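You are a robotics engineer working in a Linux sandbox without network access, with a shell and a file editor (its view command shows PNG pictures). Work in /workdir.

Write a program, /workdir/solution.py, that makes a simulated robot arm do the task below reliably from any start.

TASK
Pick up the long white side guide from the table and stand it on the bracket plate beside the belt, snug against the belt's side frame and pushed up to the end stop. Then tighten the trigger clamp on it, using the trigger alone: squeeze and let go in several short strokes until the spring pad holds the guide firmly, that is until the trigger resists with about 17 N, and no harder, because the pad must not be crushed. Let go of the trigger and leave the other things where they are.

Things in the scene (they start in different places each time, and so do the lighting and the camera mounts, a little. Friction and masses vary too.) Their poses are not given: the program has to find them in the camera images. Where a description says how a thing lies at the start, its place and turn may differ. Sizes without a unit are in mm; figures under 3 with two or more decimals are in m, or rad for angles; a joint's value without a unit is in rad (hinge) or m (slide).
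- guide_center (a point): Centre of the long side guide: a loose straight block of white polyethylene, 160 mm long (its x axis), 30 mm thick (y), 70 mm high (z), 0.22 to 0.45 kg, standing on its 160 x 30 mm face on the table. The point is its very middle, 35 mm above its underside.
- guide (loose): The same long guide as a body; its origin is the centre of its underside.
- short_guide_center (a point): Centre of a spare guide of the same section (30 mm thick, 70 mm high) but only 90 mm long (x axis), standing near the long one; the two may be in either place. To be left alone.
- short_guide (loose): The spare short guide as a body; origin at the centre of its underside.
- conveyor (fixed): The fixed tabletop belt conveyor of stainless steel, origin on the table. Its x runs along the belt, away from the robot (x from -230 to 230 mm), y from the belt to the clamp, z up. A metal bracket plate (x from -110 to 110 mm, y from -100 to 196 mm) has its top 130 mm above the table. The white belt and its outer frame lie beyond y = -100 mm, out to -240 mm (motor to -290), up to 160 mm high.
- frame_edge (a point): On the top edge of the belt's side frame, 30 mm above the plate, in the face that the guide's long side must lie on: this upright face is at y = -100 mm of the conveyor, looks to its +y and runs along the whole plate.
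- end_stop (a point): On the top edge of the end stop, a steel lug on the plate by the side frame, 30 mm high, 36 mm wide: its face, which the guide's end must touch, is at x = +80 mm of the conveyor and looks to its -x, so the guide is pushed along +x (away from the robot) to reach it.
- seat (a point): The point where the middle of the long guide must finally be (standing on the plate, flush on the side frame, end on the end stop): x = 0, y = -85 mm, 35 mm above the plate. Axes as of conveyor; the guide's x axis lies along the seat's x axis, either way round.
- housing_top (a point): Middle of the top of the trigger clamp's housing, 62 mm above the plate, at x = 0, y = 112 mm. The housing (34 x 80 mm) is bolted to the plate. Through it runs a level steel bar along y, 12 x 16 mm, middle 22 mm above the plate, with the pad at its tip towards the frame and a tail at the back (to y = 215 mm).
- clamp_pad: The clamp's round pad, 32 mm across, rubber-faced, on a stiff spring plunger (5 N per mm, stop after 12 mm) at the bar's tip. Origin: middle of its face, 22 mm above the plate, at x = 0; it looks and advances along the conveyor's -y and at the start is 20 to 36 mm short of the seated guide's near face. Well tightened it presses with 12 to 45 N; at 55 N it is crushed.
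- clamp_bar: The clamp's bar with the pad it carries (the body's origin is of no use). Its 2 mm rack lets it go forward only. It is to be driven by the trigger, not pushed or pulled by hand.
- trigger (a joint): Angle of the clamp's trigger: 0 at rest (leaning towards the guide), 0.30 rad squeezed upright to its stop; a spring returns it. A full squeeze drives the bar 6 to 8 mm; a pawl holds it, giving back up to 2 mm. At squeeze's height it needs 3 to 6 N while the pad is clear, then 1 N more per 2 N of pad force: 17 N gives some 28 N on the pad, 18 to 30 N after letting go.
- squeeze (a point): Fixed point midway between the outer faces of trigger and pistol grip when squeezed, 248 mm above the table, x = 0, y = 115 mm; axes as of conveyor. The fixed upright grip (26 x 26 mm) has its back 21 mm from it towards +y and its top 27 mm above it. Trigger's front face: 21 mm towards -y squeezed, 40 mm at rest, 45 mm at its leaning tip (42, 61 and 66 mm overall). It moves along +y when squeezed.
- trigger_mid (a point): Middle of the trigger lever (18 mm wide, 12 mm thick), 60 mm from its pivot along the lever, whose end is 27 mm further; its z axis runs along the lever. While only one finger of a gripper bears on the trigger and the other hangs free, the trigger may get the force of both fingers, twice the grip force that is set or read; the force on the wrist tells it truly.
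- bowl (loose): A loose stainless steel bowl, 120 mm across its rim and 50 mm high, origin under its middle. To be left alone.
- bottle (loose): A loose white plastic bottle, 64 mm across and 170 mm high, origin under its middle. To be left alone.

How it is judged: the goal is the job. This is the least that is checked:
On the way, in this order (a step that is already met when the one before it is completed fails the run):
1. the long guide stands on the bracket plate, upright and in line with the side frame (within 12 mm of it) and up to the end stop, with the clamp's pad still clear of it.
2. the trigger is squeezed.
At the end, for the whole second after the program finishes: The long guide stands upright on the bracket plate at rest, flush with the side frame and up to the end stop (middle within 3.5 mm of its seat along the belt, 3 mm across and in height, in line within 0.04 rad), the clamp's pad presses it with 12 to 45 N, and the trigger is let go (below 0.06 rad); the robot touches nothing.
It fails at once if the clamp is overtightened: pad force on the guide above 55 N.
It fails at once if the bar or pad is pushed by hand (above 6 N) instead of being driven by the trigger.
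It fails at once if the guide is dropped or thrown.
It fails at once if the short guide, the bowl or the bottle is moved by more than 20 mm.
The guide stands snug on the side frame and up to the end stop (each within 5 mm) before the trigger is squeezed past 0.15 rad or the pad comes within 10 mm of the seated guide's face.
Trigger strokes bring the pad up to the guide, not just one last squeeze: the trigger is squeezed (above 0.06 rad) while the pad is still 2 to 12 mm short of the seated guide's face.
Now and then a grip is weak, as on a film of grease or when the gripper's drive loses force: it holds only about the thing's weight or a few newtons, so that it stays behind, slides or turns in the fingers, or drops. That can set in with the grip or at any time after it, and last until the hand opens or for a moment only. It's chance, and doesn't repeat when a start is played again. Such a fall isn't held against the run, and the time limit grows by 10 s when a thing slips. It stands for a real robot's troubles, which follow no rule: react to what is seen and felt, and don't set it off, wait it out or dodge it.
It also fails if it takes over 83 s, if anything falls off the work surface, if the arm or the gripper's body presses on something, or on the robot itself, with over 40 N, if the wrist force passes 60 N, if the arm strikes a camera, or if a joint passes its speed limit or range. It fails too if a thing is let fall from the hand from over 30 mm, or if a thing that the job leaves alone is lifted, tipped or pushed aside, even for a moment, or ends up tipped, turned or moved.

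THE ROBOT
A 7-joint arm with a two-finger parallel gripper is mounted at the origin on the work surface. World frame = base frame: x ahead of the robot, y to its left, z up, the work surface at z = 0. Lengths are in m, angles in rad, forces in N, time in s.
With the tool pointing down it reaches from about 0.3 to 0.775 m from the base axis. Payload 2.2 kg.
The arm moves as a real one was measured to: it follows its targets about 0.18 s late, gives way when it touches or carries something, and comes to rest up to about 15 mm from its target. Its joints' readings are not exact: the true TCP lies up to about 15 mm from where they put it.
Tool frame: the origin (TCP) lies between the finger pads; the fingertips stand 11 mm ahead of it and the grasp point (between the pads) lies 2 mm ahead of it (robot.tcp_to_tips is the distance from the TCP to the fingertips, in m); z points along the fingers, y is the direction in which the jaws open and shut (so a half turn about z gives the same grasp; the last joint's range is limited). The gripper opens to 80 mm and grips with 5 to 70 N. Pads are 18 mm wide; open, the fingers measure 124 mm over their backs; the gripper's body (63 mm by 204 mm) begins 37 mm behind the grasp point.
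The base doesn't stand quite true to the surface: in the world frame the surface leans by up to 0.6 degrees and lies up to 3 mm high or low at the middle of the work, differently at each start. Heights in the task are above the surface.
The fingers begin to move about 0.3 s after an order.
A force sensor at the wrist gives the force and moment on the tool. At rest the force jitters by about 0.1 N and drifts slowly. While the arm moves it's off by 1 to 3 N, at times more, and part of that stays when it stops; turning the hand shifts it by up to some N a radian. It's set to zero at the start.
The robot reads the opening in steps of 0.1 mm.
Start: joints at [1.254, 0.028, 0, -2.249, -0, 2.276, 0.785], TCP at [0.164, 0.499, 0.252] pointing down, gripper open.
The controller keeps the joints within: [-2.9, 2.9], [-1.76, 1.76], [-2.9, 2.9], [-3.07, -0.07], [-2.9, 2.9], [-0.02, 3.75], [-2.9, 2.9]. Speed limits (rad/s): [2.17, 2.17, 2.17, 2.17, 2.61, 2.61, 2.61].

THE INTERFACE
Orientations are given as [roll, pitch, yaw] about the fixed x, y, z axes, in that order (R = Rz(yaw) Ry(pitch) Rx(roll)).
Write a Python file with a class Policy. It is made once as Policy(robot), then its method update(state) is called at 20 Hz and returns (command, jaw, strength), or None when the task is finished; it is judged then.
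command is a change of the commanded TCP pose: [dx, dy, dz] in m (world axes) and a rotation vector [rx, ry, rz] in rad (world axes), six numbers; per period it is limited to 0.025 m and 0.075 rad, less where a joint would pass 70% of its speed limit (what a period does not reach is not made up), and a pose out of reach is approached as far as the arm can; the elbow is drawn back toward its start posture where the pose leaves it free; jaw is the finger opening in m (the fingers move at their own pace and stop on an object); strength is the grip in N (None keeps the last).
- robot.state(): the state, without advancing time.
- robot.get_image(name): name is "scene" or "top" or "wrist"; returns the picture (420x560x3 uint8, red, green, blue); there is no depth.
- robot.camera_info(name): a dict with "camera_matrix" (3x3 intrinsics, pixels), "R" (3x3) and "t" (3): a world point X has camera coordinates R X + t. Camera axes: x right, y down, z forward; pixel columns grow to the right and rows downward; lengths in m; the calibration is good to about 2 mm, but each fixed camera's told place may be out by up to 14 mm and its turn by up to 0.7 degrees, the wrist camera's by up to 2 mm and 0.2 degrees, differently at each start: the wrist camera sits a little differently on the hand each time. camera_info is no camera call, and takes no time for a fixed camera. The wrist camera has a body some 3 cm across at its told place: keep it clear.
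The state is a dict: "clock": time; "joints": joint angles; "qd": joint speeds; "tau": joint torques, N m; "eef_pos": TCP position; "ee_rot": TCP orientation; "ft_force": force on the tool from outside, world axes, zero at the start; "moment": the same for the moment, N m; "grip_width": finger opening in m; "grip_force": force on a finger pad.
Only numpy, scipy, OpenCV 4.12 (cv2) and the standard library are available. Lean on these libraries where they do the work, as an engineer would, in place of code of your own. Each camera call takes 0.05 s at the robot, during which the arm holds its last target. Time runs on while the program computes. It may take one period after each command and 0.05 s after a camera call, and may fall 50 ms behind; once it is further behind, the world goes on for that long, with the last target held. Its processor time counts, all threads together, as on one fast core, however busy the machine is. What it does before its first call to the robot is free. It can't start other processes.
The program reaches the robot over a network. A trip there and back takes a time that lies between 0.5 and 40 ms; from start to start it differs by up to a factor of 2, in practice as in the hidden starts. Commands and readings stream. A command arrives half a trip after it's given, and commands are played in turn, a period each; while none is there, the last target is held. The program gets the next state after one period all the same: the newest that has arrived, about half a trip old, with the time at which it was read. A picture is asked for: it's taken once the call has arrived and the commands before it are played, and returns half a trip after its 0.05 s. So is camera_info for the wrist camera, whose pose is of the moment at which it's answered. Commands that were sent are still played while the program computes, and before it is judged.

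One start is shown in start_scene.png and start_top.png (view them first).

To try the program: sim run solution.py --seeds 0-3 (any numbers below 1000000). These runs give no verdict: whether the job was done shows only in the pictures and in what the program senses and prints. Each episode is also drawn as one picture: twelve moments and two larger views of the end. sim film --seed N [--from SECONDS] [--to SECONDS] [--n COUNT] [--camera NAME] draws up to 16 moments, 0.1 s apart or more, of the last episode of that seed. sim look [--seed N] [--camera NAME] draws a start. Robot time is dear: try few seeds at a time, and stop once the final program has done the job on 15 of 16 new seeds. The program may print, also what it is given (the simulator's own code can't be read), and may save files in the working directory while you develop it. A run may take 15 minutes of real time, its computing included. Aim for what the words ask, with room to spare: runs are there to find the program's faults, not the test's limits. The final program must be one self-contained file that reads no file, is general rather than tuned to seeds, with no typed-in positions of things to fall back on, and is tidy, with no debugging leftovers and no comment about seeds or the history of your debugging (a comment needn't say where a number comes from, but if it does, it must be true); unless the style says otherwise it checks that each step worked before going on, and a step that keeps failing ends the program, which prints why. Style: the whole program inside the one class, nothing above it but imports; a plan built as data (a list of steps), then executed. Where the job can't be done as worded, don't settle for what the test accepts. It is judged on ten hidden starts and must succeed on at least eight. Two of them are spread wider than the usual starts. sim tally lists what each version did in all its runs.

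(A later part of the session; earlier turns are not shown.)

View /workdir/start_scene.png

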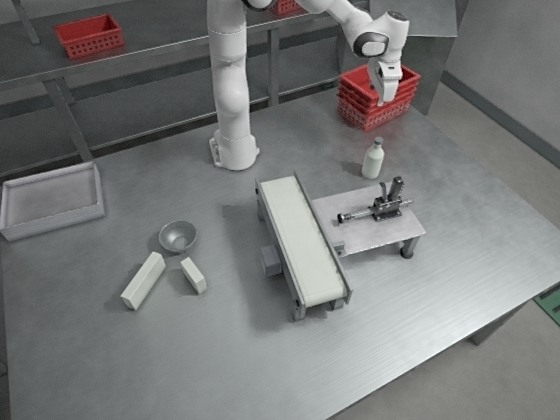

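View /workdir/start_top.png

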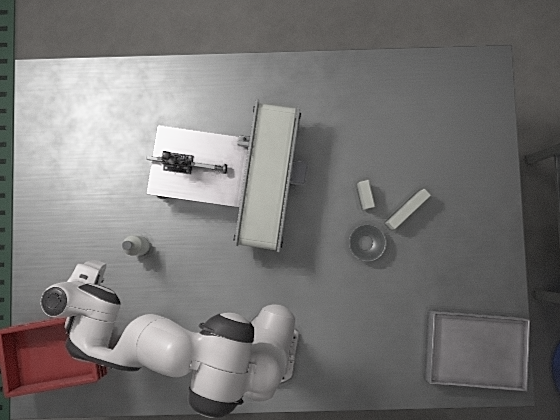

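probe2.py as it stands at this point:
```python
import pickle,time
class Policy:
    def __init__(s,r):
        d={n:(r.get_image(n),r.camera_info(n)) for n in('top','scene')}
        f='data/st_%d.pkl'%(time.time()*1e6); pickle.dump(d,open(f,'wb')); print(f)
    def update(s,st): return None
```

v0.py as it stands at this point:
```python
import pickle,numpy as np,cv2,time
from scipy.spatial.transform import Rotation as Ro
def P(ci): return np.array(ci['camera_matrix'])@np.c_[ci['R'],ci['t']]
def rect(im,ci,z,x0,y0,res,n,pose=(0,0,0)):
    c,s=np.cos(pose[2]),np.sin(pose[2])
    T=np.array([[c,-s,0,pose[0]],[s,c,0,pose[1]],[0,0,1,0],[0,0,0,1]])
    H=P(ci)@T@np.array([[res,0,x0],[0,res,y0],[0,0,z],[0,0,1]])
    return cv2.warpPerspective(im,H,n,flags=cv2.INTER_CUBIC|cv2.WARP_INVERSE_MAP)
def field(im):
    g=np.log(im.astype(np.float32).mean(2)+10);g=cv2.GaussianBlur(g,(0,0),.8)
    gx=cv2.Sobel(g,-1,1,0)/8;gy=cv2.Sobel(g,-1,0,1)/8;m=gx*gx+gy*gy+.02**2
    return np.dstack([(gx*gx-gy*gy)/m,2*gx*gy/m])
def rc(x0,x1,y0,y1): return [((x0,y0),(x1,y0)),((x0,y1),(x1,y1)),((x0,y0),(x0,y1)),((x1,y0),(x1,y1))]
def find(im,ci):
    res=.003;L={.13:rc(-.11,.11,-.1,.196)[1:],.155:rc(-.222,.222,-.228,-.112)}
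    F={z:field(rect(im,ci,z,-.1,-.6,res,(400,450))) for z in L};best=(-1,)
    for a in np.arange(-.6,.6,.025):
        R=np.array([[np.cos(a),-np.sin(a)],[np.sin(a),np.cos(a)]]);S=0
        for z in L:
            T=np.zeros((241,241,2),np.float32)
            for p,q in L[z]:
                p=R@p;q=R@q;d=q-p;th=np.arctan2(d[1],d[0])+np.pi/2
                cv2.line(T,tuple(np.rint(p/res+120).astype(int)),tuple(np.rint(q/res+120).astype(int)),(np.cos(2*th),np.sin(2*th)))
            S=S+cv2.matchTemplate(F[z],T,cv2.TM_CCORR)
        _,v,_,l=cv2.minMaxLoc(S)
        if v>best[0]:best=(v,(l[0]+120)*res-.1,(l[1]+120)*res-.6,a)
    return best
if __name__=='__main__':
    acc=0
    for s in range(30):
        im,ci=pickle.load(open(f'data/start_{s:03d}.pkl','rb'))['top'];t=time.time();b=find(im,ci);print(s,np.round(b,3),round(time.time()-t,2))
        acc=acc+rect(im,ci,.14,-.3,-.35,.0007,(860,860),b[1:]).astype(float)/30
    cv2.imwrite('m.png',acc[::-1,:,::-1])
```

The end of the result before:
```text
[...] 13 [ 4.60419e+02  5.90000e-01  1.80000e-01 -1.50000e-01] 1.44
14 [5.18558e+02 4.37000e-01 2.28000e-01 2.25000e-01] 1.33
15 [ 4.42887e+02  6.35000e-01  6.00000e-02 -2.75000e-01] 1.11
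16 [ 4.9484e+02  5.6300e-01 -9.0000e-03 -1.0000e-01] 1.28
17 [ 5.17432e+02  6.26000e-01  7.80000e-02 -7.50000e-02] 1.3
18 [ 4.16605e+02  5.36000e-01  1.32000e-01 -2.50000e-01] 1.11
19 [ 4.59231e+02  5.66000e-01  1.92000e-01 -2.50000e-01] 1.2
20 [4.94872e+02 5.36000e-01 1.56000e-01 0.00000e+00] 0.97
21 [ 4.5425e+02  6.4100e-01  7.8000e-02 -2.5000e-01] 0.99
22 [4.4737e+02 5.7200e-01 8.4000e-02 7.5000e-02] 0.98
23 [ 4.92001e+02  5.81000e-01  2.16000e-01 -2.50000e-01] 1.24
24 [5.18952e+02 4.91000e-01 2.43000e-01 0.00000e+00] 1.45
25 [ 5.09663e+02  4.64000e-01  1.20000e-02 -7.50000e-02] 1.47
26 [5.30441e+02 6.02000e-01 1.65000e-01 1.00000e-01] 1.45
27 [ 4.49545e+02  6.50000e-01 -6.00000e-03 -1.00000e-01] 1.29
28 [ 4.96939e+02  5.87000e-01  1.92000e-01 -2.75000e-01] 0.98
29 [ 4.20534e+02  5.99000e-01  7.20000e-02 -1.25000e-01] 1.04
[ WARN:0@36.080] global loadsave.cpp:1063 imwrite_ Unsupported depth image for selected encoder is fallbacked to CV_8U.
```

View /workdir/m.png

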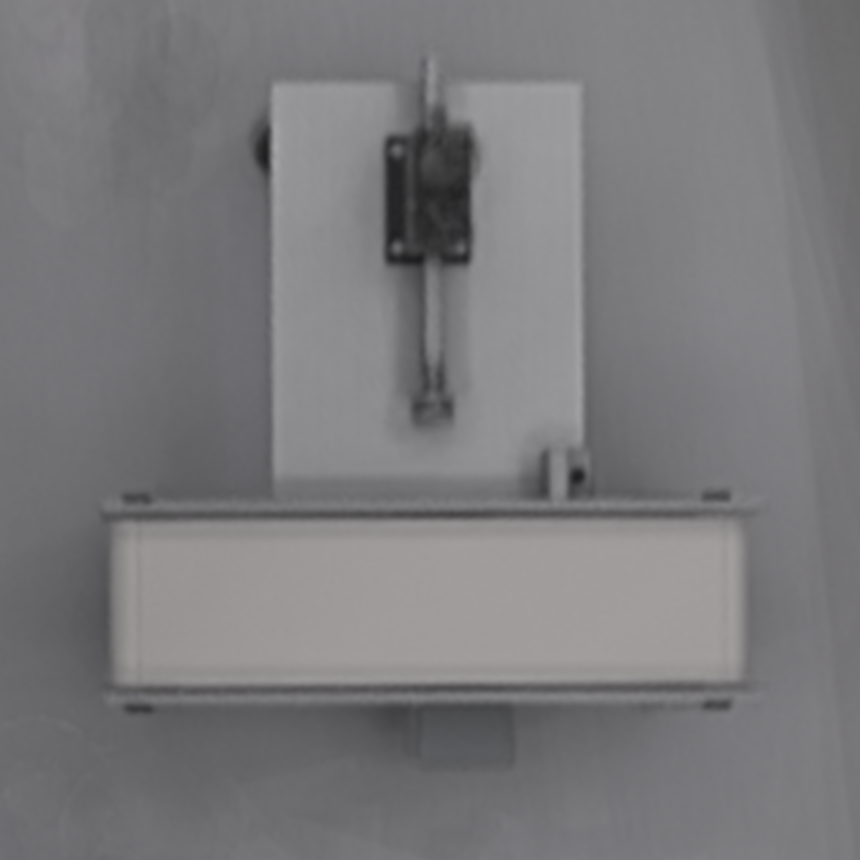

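```bash
cd /workdir; cat > core.py <<'E'
import itertools
from types import SimpleNamespace

import cv2
import numpy as np
from scipy.optimize import least_squares
from scipy.spatial.transform import Rotation


class Core:
    GUIDE = np.array([0.160, 0.030, 0.070])

    @staticmethod
    def frame(pose):
        """4x4 matrix of a pose (x, y, z, yaw[, roll, pitch])."""
        T = np.eye(4)
        roll, pitch = pose[4:6] if len(pose) > 4 else (0, 0)
        T[:3, :3] = Rotation.from_euler("xyz", [roll, pitch, pose[3]]).as_matrix()
        T[:3, 3] = pose[:3]
        return T

    @staticmethod
    def apply(T, points):
        return np.asarray(points) @ T[:3, :3].T + T[:3, 3]

    @staticmethod
    def make_view(image, info):
        R, t = np.array(info["R"]), np.array(info["t"])
        log = np.log(image.astype(np.float32) + 12)
        return SimpleNamespace(image=image, log=log, eye=-R.T @ t, P=np.array(info["camera_matrix"]) @ np.c_[R, t], field=Core.edge_field(log, 0.8), hidden=None)

    @staticmethod
    def edge_field(log, blur):
        g = cv2.GaussianBlur(log, (0, 0), blur)
        gx, gy = cv2.Sobel(g, -1, 1, 0, scale=1 / 8), cv2.Sobel(g, -1, 0, 1, scale=1 / 8)
        mean = np.full((1, 3), 1 / 3)
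        xx, yy, xy = (cv2.transform(a, mean) for a in (gx * gx, gy * gy, gx * gy))
        norm = xx + yy + (0.016 / blur) ** 2
        return np.dstack([(xx - yy) / norm, 2 * xy / norm])

    @staticmethod
    def project(view, points):
        h = points @ view.P[:, :3].T + view.P[:, 3]
        return h[..., :2] / h[..., 2:]

    @staticmethod
    def rectangle(x0, x1, y0, y1, z):
        c = [(x0, y0, z), (x1, y0, z), (x1, y1, z), (x0, y1, z)]
        return [(c[i], c[(i + 1) % 4]) for i in range(4)]

    @staticmethod
    def box_edges(size, eye):
        """Edges of a box (origin under its middle) that can be seen from eye."""
        lo, hi = size * [-0.5, -0.5, 0], size * [0.5, 0.5, 1]
        faces = [eye < lo, eye > hi]
        edges = []
        for k, a, b in itertools.product(range(3), (0, 1), (0, 1)):
            i, j = (k + 1) % 3, (k + 2) % 3
            if faces[a][i] or faces[b][j]:
                e = np.array([lo, hi])
                e[:, i], e[:, j] = (lo, hi)[a][i], (lo, hi)[b][j]
                edges.append(e)
        return edges

    @staticmethod
    def sample(edges, step):
        pts, dirs, ids = [], [], []
        for k, (p, q) in enumerate(np.array(edges, float)):
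            length = np.linalg.norm(q - p)
            n = max(2, round(length / step))
            pts.append(p + (q - p) * ((np.arange(n) + 0.5) / n)[:, None])
            dirs.append(np.tile((q - p) / length, (n, 1)))
            ids.append(np.full(n, k))
        return np.vstack(pts), np.vstack(dirs), np.concatenate(ids)

    def normals(self, view, pts, dirs):
        d = self.project(view, pts + 1e-3 * dirs) - self.project(view, pts)
        d /= np.linalg.norm(d, axis=-1, keepdims=True)
        return np.stack([-d[..., 1], d[..., 0]], -1)

    @staticmethod
    def lookup(image, uv):
        return cv2.remap(image, uv.astype(np.float32), None, cv2.INTER_LINEAR)

    def scan(self, view, edges, yaws, count):
        """Best places of level edges anywhere in reach."""
        res, corner, size = 0.003, np.array([0.15, -0.75]), (235, 500)
        edges = np.array(edges, float)
        half = int(np.linalg.norm(edges[..., :2], axis=-1).max() / res) + 2
        x0, y0 = corner - half * res
        fields = {}
        for z in np.unique(edges[..., 2]):
            H = view.P @ np.array([[res, 0, x0], [0, res, y0], [0, 0, z], [0, 0, 1]])
            flat = cv2.warpPerspective(view.log, H, (size[0] + 2 * half, size[1] + 2 * half), flags=cv2.INTER_LINEAR | cv2.WARP_INVERSE_MAP, borderMode=cv2.BORDER_REPLICATE)
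            fields[z] = self.edge_field(flat, 0.9)
        best, best_yaw = np.zeros(size[::-1], np.float32), np.zeros(size[::-1])
        pts, dirs, ids = self.sample(edges, 3 * res)
        for yaw in yaws:
            T = self.frame([0, 0, 0, yaw])
            cells = np.rint(self.apply(T, pts)[:, :2] / res).astype(int) + half
            score = np.zeros_like(best)
            for k, (p, q) in enumerate(edges):
                a = 2 * (yaw + np.arctan2(q[1] - p[1], q[0] - p[0]))
                along = cv2.transform(fields[p[2]], -np.array([[np.cos(a), np.sin(a)]]))
                for i, j in cells[ids == k]:
                    score += along[j:j + size[1], i:i + size[0]]
            best_yaw[score > best] = yaw
            best = np.maximum(best, score)
        jj, ii = np.nonzero(best == cv2.dilate(best, np.ones((7, 7))))
        order = np.argsort(-best[jj, ii])[:count]
        return [np.array([corner[0] + i * res, corner[1] + j * res, 0, best_yaw[j, i]]) for j, i in zip(jj[order], ii[order])]

    def search(self, view, edges, pose, span, step, turn, turn_step, field=None):
        """Grid search round a pose; returns (mean edge support, pose)."""
        field = view.field if field is None else field
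        pts, dirs, _ = self.sample(edges, 0.005)
        s = np.arange(-round(span / step), round(span / step) + 1) * step
        shifts = np.array([(x, y, 0) for x in s for y in s])
        best = (-1, pose)
        for d in np.arange(-round(turn / turn_step), round(turn / turn_step) + 1) * turn_step:
            p = np.array(pose, float); p[3] += d
            T = self.frame(p)
            world = self.apply(T, pts)
            n = self.normals(view, world, dirs @ T[:3, :3].T)
            want = np.c_[n[:, 0] ** 2 - n[:, 1] ** 2, 2 * n[:, 0] * n[:, 1]]
            score = np.einsum("ijk,jk->i", self.lookup(field, self.project(view, world + shifts[:, None])), want) / len(pts)
            k = score.argmax()
            if score[k] > best[0]:
                p[:3] += shifts[k]
                best = (score[k], p)
        return best

    def edges_for(self, view, size, pose):
        return self.box_edges(size, self.apply(np.linalg.inv(self.frame(pose)), view.eye))

    def draw(self, view, edges, pose, im=None, k=1, col=(255,0,0)):
        im = cv2.resize(view.image, None, fx=k, fy=k, interpolation=cv2.INTER_CUBIC) if im is None else im
        pts,_,_=self.sample(edges,0.004)
        for u in self.project(view,self.apply(self.frame(pose),pts)):
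            cv2.circle(im,tuple(np.rint((u+.5)*k-.5).astype(int)),0 if k<2 else 1,col,-1)
        return im
E
cat > t1.py <<'E'
from core import *
import pickle,time
np.set_printoptions(precision=3,suppress=True,linewidth=170)
c=Core();tiles=[]
CONV=[e for i,e in enumerate(c.rectangle(-.11,.11,-.1,.196,.13)) if i]+c.rectangle(-.222,.222,-.228,-.112,.155)+c.rectangle(-.03,.03,.066,.158,.13)
for s in range(30):
    d=pickle.load(open(f'data/start_{s:03d}.pkl','rb'));t=time.time()
    top=c.make_view(*d['top']);sc=c.make_view(*d['scene'])
    cp=c.scan(top,CONV,np.arange(-.7,.7,.03),1)[0];cs,cp=c.search(top,CONV,cp,.004,.001,.02,.005);t1=time.time()-t
    out=[]
    for p in c.scan(top,c.rectangle(-.08,.08,-.015,.015,.07),np.arange(0,np.pi,.06),60):
        l=c.apply(np.linalg.inv(c.frame(cp)),p[:3])
        if abs(l[0])<.25 and -.255<l[1]<-.08 or abs(l[0])<.13 and -.1<l[1]<.22: continue
        a,p=c.search(top,c.edges_for(top,c.GUIDE,p),p,.004,.002,.04,.02)
        b,q=c.search(sc,c.edges_for(sc,c.GUIDE,p),p,.036,.003,.03,.03)
        out.append((a+b,a,b,p,q))
        if len(out)==10:break
    out.sort(key=lambda o:-o[0]);o=out[0];o2=[x for x in out if np.linalg.norm(x[3][:2]-o[3][:2])>.03][0]
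    print(s,round(cs,2),cp,np.array(o[:3]),o[3],o[4]-o[3],np.array(o2[:3]),o2[3],round(t1,2),round(time.time()-t,2))
    im=c.draw(top,CONV,cp);c.draw(top,c.edges_for(top,c.GUIDE,o[3]),o[3],im);tiles.append(im[60:280,120:480])
cv2.imwrite('m.png',np.vstack([np.hstack(tiles[i*5:i*5+5]) for i in range(6)])[...,::-1])
E
OMP_NUM_THREADS=1 python3 t1.py
```

View /workdir/m.png

```text
0 0.74 [ 0.617  0.05   0.    -0.305] [1.031 0.555 0.476] [ 0.552 -0.204  0.     2.84 ] [-0.036  0.018  0.     0.   ] [0.953 0.557 0.396] [ 0.439 -0.169  0.     2.84 ] 0.97 1.38
1 0.72 [0.549 0.257 0.    0.27 ] [1.369 0.743 0.626] [ 0.479 -0.486  0.     0.98 ] [ 0.021 -0.024  0.     0.   ] [1.    0.606 0.394] [0.609 0.004 0.    0.28 ] 1.28 1.78
2 0.75 [ 0.571  0.201  0.    -0.25 ] [1.51  0.864 0.646] [ 0.526 -0.414  0.     0.62 ] [-0.021  0.009  0.     0.03 ] [0.669 0.455 0.214] [0.168 0.544 0.    1.18 ] 1.1 1.44
3 0.78 [0.534 0.199 0.    0.045] [1.63  0.834 0.796] [ 0.496 -0.295  0.     0.36 ] [0.006 0.015 0.    0.   ] [1.094 0.314 0.779] [ 0.485 -0.267  0.     0.4  ] 1.05 1.45
4 0.79 [ 0.565  0.209  0.    -0.27 ] [1.505 0.821 0.684] [ 0.487 -0.226  0.     2.52 ] [0. 0. 0. 0.] [1.236 0.536 0.7  ] [ 0.518 -0.209  0.     2.52 ] 0.96 1.3
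5 0.76 [ 0.556  0.137  0.    -0.14 ] [1.563 0.821 0.742] [ 0.432 -0.251  0.     2.22 ] [ 0.    -0.009  0.     0.03 ] [1.279 0.532 0.747] [ 0.407 -0.271  0.     2.24 ] 1.14 1.7
6 0.73 [ 0.509  0.202  0.    -0.075] [1.344 0.844 0.499] [ 0.474 -0.467  0.     2.1  ] [0.009 0.012 0.    0.   ] [1.07  0.591 0.48 ] [ 0.522 -0.467  0.     2.08 ] 1.23 1.54
7 0.79 [ 0.547  0.158  0.    -0.16 ] [1.555 0.762 0.793] [ 0.504 -0.373  0.     1.06 ] [-0.018  0.015  0.     0.   ] [1.291 0.487 0.804] [ 0.481 -0.353  0.     1.06 ] 0.91 1.36
8 0.76 [0.509 0.187 0.    0.165] [1.464 0.734 0.731] [ 0.476 -0.383  0.     0.5  ] [0.021 0.006 0.    0.   ] [1.074 0.368 0.706] [ 0.46  -0.355  0.     0.52 ] 1.26 1.73
9 0.66 [0.477 0.089 0.    0.15 ] [1.5   0.788 0.713] [ 0.568 -0.448  0.     2.52 ] [-0.018  0.003  0.     0.03 ] [1.247 0.554 0.693] [ 0.546 -0.473  0.     2.5  ] 1.21 1.64
10 0.77 [ 0.606  0.03   0.    -0.22 ] [1.43  0.796 0.634] [ 0.433 -0.308  0.     2.04 ] [0.006 0.006 0.    0.03 ] [1.173 0.543 0.63 ] [ 0.403 -0.316  0.     2.04 ] 1.07 1.55
11 0.67 [ 0.575  0.061  0.    -0.295] [1.542 0.818 0.724] [ 0.449 -0.282  0.     2.54 ] [ 0.012 -0.009  0.     0.   ] [1.252 0.529 0.723] [ 0.491 -0.258  0.     2.56 ] 1.13 1.48
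12 0.73 [ 0.537  0.158  0.    -0.21 ] [1.324 0.553 0.771] [ 0.416 -0.353  0.     0.98 ] [ 0.006 -0.015  0.     0.03 ] [0.886 0.448 0.438] [ 0.401 -0.32   0.     1.04 ] 1.03 1.34
13 0.7 [ 0.592  0.181  0.    -0.15 ] [1.541 0.803 0.738] [ 0.577 -0.22   0.     1.06 ] [-0.021 -0.009  0.     0.03 ] [1.03  0.286 0.744] [ 0.551 -0.203  0.     1.08 ] 0.99 1.33
14 0.81 [0.438 0.233 0.    0.22 ] [1.323 0.627 0.696] [ 0.429 -0.362  0.     1.04 ] [-0.003  0.003  0.    -0.03 ] [1.155 0.463 0.692] [ 0.404 -0.344  0.     1.04 ] 0.95 1.27
15 0.68 [ 0.637  0.068  0.    -0.275] [1.38  0.662 0.718] [ 0.504 -0.389  0.     1.82 ] [ 0.006 -0.009  0.     0.   ] [1.236 0.513 0.724] [ 0.538 -0.382  0.     1.82 ] 1.1 1.42
16 0.76 [ 0.563 -0.008  0.    -0.095] [1.35  0.669 0.682] [ 0.559 -0.415  0.     0.84 ] [0.015 0.027 0.    0.03 ] [1.058 0.38  0.677] [ 0.563 -0.368  0.     0.82 ] 0.94 1.31
17 0.8 [ 0.626  0.08   0.    -0.085] [1.545 0.847 0.698] [ 0.438 -0.524  0.     2.24 ] [ 0.033 -0.015  0.     0.   ] [0.946 0.529 0.417] [ 0.457 -0.328  0.     3.04 ] 1.1 1.46
18 0.67 [ 0.536  0.131  0.    -0.26 ] [1.341 0.779 0.562] [ 0.459 -0.443  0.     0.66 ] [ 0.006 -0.003  0.    -0.03 ] [1.043 0.542 0.5  ] [ 0.524 -0.313  0.     3.04 ] 1.03 1.36
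19 0.74 [ 0.567  0.191  0.    -0.26 ] [1.439 0.669 0.77 ] [ 0.534 -0.329  0.     2.34 ] [-0.024 -0.015  0.     0.03 ] [0.905 0.467 0.437] [ 0.539 -0.287  0.     2.36 ] 1.06 1.47
20 0.8 [0.535 0.159 0.    0.015] [1.33  0.709 0.621] [ 0.45 -0.38  0.    0.66] [0.012 0.015 0.    0.   ] [1.007 0.387 0.62 ] [ 0.484 -0.351  0.     0.68 ] 1.24 1.77
21 0.72 [ 0.64   0.08   0.    -0.255] [1.61  0.781 0.829] [ 0.577 -0.35   0.     1.4  ] [-0.021 -0.012  0.     0.   ] [1.335 0.507 0.828] [ 0.544 -0.332  0.     1.36 ] 1.43 1.9
22 0.67 [0.572 0.083 0.    0.08 ] [1.465 0.779 0.686] [ 0.525 -0.446  0.     2.44 ] [-0.012  0.012  0.     0.   ] [1.113 0.411 0.702] [ 0.488 -0.457  0.     2.42 ] 0.94 1.28
23 0.78 [ 0.581  0.218  0.    -0.24 ] [1.481 0.627 0.854] [ 0.562 -0.394  0.     3.   ] [-0.003  0.018  0.     0.   ] [0.983 0.493 0.489] [ 0.463 -0.314  0.     2.9  ] 0.93 1.28
24 0.78 [ 0.49   0.242  0.    -0.005] [1.337 0.681 0.656] [ 0.555 -0.415  0.     2.96 ] [ 0.015 -0.021  0.     0.   ] [1.03 0.34 0.69] [ 0.54  -0.446  0.     2.92 ] 0.96 1.33
25 0.77 [ 0.464  0.009  0.    -0.075] [1.389 0.572 0.816] [ 0.507 -0.437  0.     1.66 ] [ 0.006 -0.003  0.    -0.03 ] [0.988 0.348 0.64 ] [ 0.472 -0.428  0.     1.72 ] 1.06 1.42
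26 0.8 [0.601 0.166 0.    0.11 ] [1.31  0.756 0.555] [ 0.407 -0.464  0.     2.38 ] [0.033 0.003 0.    0.03 ] [1.014 0.511 0.503] [ 0.619 -0.099  0.     0.02 ] 1.13 1.57
27 0.66 [ 0.652 -0.009  0.    -0.12 ] [1.524 0.741 0.783] [ 0.451 -0.388  0.     2.9  ] [0.003 0.024 0.    0.   ] [1.296 0.557 0.74 ] [ 0.411 -0.379  0.     2.9  ] 1.06 1.43
28 0.76 [ 0.588  0.193  0.    -0.275] [1.368 0.662 0.705] [ 0.447 -0.21   0.     0.1  ] [-0.006  0.     0.    -0.03 ] [1.3   0.608 0.692] [ 0.398 -0.176  0.     0.06 ] 1.25 1.57
29 0.64 [ 0.598  0.07   0.    -0.135] [1.388 0.744 0.643] [ 0.506 -0.318  0.     1.32 ] [ 0.015 -0.009  0.     0.03 ] [0.878 0.436 0.441] [ 0.514 -0.28   0.     1.3  ] 0.98 1.31
```

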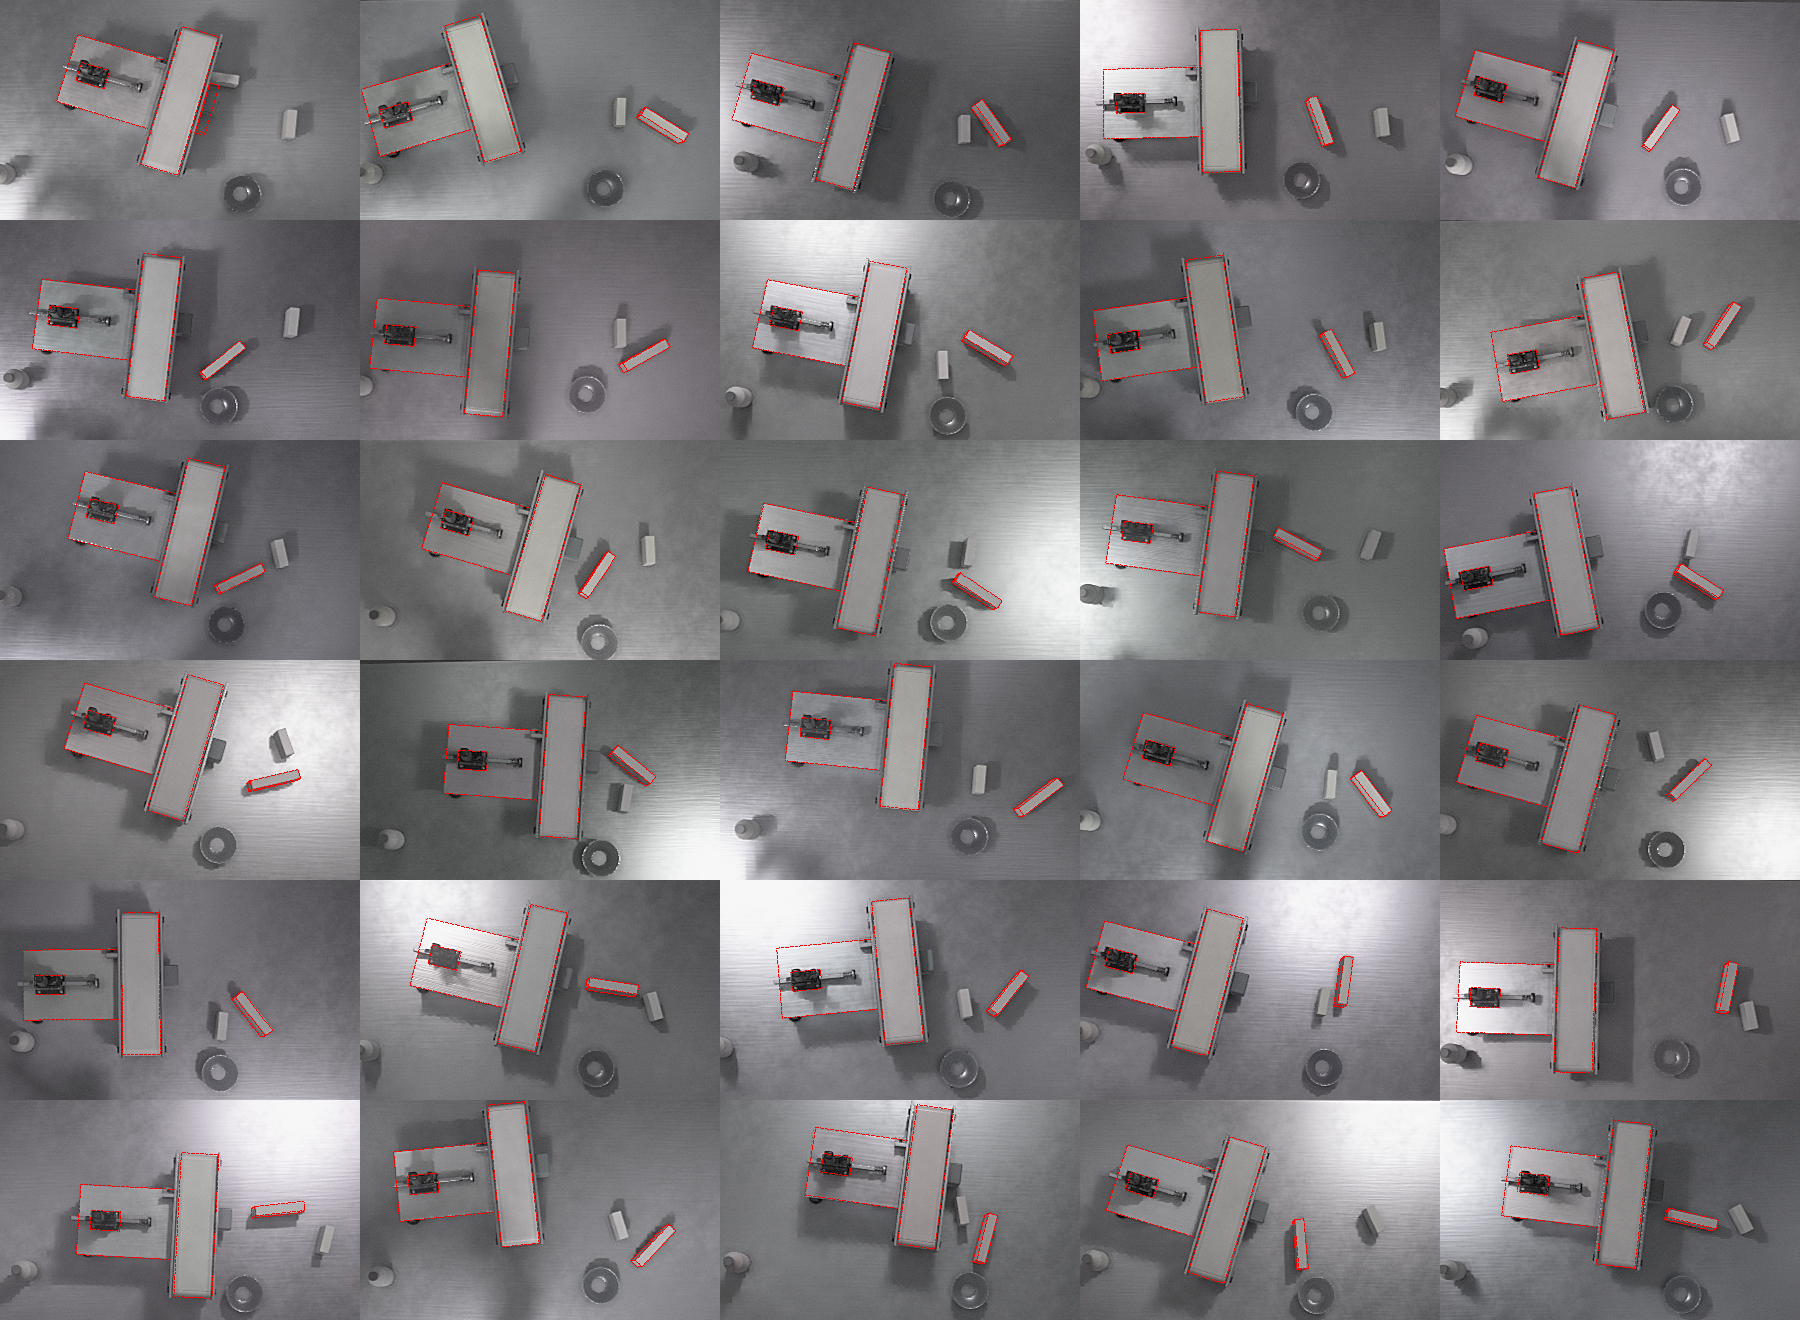

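```bash
cd /workdir; python3 -c "
import pickle,cv2,numpy as np
d=pickle.load(open('data/start_000.pkl','rb'))
a=cv2.resize(d['top'][0][60:280,220:440],None,fx=4,fy=4,interpolation=cv2.INTER_CUBIC);b=cv2.resize(d['scene'][0][170:390,150:370],None,fx=4,fy=4,interpolation=cv2.INTER_CUBIC)
cv2.imwrite('m.png',np.hstack([a,b])[...,::-1])"
sed -i 's/xx/xx/' probe2.py; sim run probe2.py --seeds 30-79 > data/st_index.txt
python3 - <<'E'
import re,os
t=open('data/st_index.txt').read()
for s,f in re.findall(r'seed (\d+): ran.*?(data/st_\d+.pkl)',t,re.S): os.rename(f,f'data/start_{int(s):03d}.pkl')
E
sed -e 's/range(30)/range(30,80)/; s/range(6)\]/range(10)]/; s/m.png/m2.png/; s/im\[60:280,120:480\]/im[60:270,130:480]/' t1.py > t1b.py; OMP_NUM_THREADS=1 python3 t1b.py | cut -c1-100
```

View /workdir/m.png

View /workdir/m2.png

```text
30 0.73 [0.589 0.148 0.    0.06 ] [1.387 0.675 0.713] [ 0.609 -0.25   0.     1.64 ] [0.021 0.009 0. 
31 0.7 [ 0.612  0.157  0.    -0.03 ] [1.517 0.71  0.806] [ 0.562 -0.375  0.     1.44 ] [-0.024 -0.00
32 0.78 [ 0.508  0.282  0.    -0.12 ] [1.521 0.812 0.708] [ 0.45  -0.411  0.     0.86 ] [-0.015 -0.0
33 0.82 [ 0.597  0.214  0.    -0.16 ] [1.384 0.737 0.647] [ 0.425 -0.403  0.     1.3  ] [-0.003  0.0
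34 0.82 [0.501 0.074 0.    0.08 ] [1.302 0.513 0.788] [ 0.5   -0.431  0.     1.1  ] [-0.003  0.006  
35 0.81 [0.577 0.093 0.    0.265] [1.528 0.785 0.743] [ 0.43 -0.41  0.    0.98] [ 0.    -0.015  0.  
36 0.81 [ 0.59   0.214  0.    -0.065] [1.548 0.807 0.741] [ 0.459 -0.494  0.     0.92 ] [ 0.     0.0
37 0.84 [0.525 0.035 0.    0.12 ] [1.614 0.861 0.753] [ 0.474 -0.448  0.     1.84 ] [ 0.     0.006  
38 0.76 [0.487 0.19  0.    0.075] [1.327 0.563 0.764] [ 0.532 -0.414  0.     2.2  ] [-0.03  -0.027  
39 0.74 [ 0.546  0.236  0.    -0.125] [1.458 0.76  0.698] [ 0.494 -0.444  0.     2.44 ] [0.009 0.015
40 0.72 [ 0.574  0.044  0.    -0.26 ] [1.603 0.778 0.825] [ 0.462 -0.539  0.     0.72 ] [ 0.027  0.0
41 0.79 [0.472 0.255 0.    0.185] [1.35  0.535 0.815] [ 0.584 -0.35   0.     1.56 ] [ 0.003 -0.012  
42 0.85 [0.516 0.085 0.    0.11 ] [1.431 0.589 0.842] [ 0.551 -0.418  0.     2.92 ] [ 0.     0.006  
43 0.9 [0.499 0.052 0.    0.205] [1.313 0.682 0.631] [ 0.41  -0.389  0.     0.72 ] [0.    0.012 0.  
44 0.72 [0.575 0.101 0.    0.275] [1.544 0.787 0.757] [ 0.606 -0.395  0.     0.98 ] [-0.003 -0.009  
45 0.78 [0.46  0.185 0.    0.185] [1.452 0.815 0.637] [ 0.509 -0.44   0.     0.5  ] [-0.036  0.018  
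46 0.77 [0.621 0.127 0.    0.065] [1.208 0.754 0.454] [ 0.491 -0.305  0.     0.4  ] [-0.003  0.012  
47 0.7 [ 0.547  0.265  0.    -0.24 ] [1.517 0.805 0.712] [ 0.554 -0.436  0.     1.9  ] [-0.012 -0.01
48 0.69 [0.505 0.15  0.    0.105] [1.496 0.791 0.705] [ 0.504 -0.248  0.     0.68 ] [-0.012  0.003  
49 0.77 [0.526 0.23  0.    0.065] [1.461 0.838 0.623] [ 0.567 -0.294  0.     2.28 ] [0.    0.003 0. 
50 0.68 [0.534 0.205 0.    0.285] [1.119 0.612 0.506] [ 0.469 -0.506  0.     1.62 ] [0.009 0.015 0. 
51 0.78 [ 0.529  0.145  0.    -0.175] [1.425 0.65  0.775] [ 0.39  -0.403  0.     2.8  ] [-0.015 -0.0
52 0.76 [ 0.582  0.132  0.    -0.3  ] [1.54  0.789 0.751] [ 0.483 -0.245  0.     2.02 ] [0.    0.027
53 0.73 [0.486 0.248 0.    0.265] [1.311 0.599 0.712] [ 0.503 -0.212  0.     0.28 ] [ 0.018 -0.018  
54 0.72 [0.596 0.164 0.    0.045] [1.273 0.714 0.558] [ 0.626 -0.248  0.     2.12 ] [-0.012  0.012  
55 0.8 [ 0.499  0.156  0.    -0.175] [1.261 0.638 0.624] [ 0.424 -0.379  0.     1.4  ] [ 0.018 -0.01
56 0.73 [0.626 0.04  0.    0.13 ] [1.305 0.745 0.56 ] [ 0.565 -0.404  0.     2.2  ] [0.003 0.012 0. 
57 0.76 [ 0.61   0.024  0.    -0.11 ] [1.377 0.765 0.611] [ 0.441 -0.374  0.     2.2  ] [-0.015 -0.0
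58 0.77 [ 0.488  0.065  0.    -0.17 ] [1.36  0.788 0.573] [ 0.49  -0.466  0.     2.34 ] [-0.012  0. 
59 0.81 [ 0.566  0.124  0.    -0.08 ] [1.465 0.746 0.719] [ 0.421 -0.445  0.     2.58 ] [-0.018  0.0
60 0.82 [ 0.551 -0.014  0.     0.29 ] [1.374 0.659 0.715] [ 0.63  -0.356  0.     0.   ] [-0.015  0.0
61 0.68 [0.462 0.07  0.    0.115] [1.61  0.778 0.833] [ 0.519 -0.422  0.     0.06 ] [0.    0.015 0. 
62 0.73 [ 0.563  0.22   0.    -0.145] [1.235 0.615 0.62 ] [ 0.496 -0.474  0.     1.32 ] [0.033 0.   
63 0.75 [0.545 0.166 0.    0.   ] [1.672 0.789 0.882] [ 0.588 -0.409  0.     0.04 ] [ 0.018  0.027  
64 0.8 [ 0.512  0.24   0.    -0.115] [1.4   0.696 0.704] [ 0.486 -0.427  0.     1.92 ] [-0.009 -0.02
65 0.79 [ 0.529  0.046  0.    -0.175] [1.332 0.483 0.849] [ 0.407 -0.4    0.     2.94 ] [-0.012  0.0
66 0.84 [0.546 0.065 0.    0.08 ] [1.414 0.717 0.697] [ 0.577 -0.352  0.     2.26 ] [ 0.009 -0.009  
67 0.79 [ 0.505  0.154  0.    -0.125] [1.446 0.815 0.632] [ 0.462 -0.538  0.     2.2  ] [-0.009 -0.0
68 0.72 [0.64  0.242 0.    0.065] [1.226 0.582 0.644] [ 0.476 -0.446  0.     0.68 ] [-0.024  0.     
69 0.79 [0.533 0.057 0.    0.125] [1.348 0.579 0.768] [ 0.52  -0.467  0.     2.02 ] [-0.009  0.006  
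70 0.8 [0.42  0.277 0.    0.27 ] [1.306 0.691 0.615] [ 0.51  -0.417  0.     2.14 ] [0.012 0.003 0.  
71 0.72 [0.498 0.126 0.    0.07 ] [1.484 0.717 0.768] [ 0.426 -0.272  0.     2.9  ] [ 0.03  -0.009  
72 0.73 [ 0.563  0.179  0.    -0.235] [1.482 0.813 0.669] [ 0.551 -0.35   0.     2.52 ] [-0.021  0.0
73 0.73 [0.493 0.087 0.    0.28 ] [1.308 0.613 0.695] [ 0.461 -0.25   0.     0.62 ] [-0.006  0.003  
74 0.66 [0.564 0.128 0.    0.1  ] [1.295 0.664 0.631] [ 0.424 -0.378  0.     2.92 ] [0.006 0.021 0. 
75 0.7 [0.601 0.173 0.    0.11 ] [1.515 0.657 0.858] [ 0.539 -0.396  0.     3.08 ] [-0.003 -0.003  0
76 0.77 [0.473 0.231 0.    0.125] [1.446 0.733 0.713] [ 0.497 -0.219  0.     0.26 ] [-0.015 -0.003  
77 0.71 [ 0.553  0.051  0.    -0.105] [1.33  0.715 0.615] [ 0.427 -0.469  0.     2.98 ] [ 0.006 -0.0
78 0.78 [0.625 0.105 0.    0.2  ] [1.57  0.865 0.705] [ 0.632 -0.37   0.     2.08 ] [-0.036 -0.012  
79 0.85 [ 0.571  0.204  0.    -0.285] [1.442 0.695 0.746] [ 0.588 -0.279  0.     0.9  ] [ 0.03  -0.0
```

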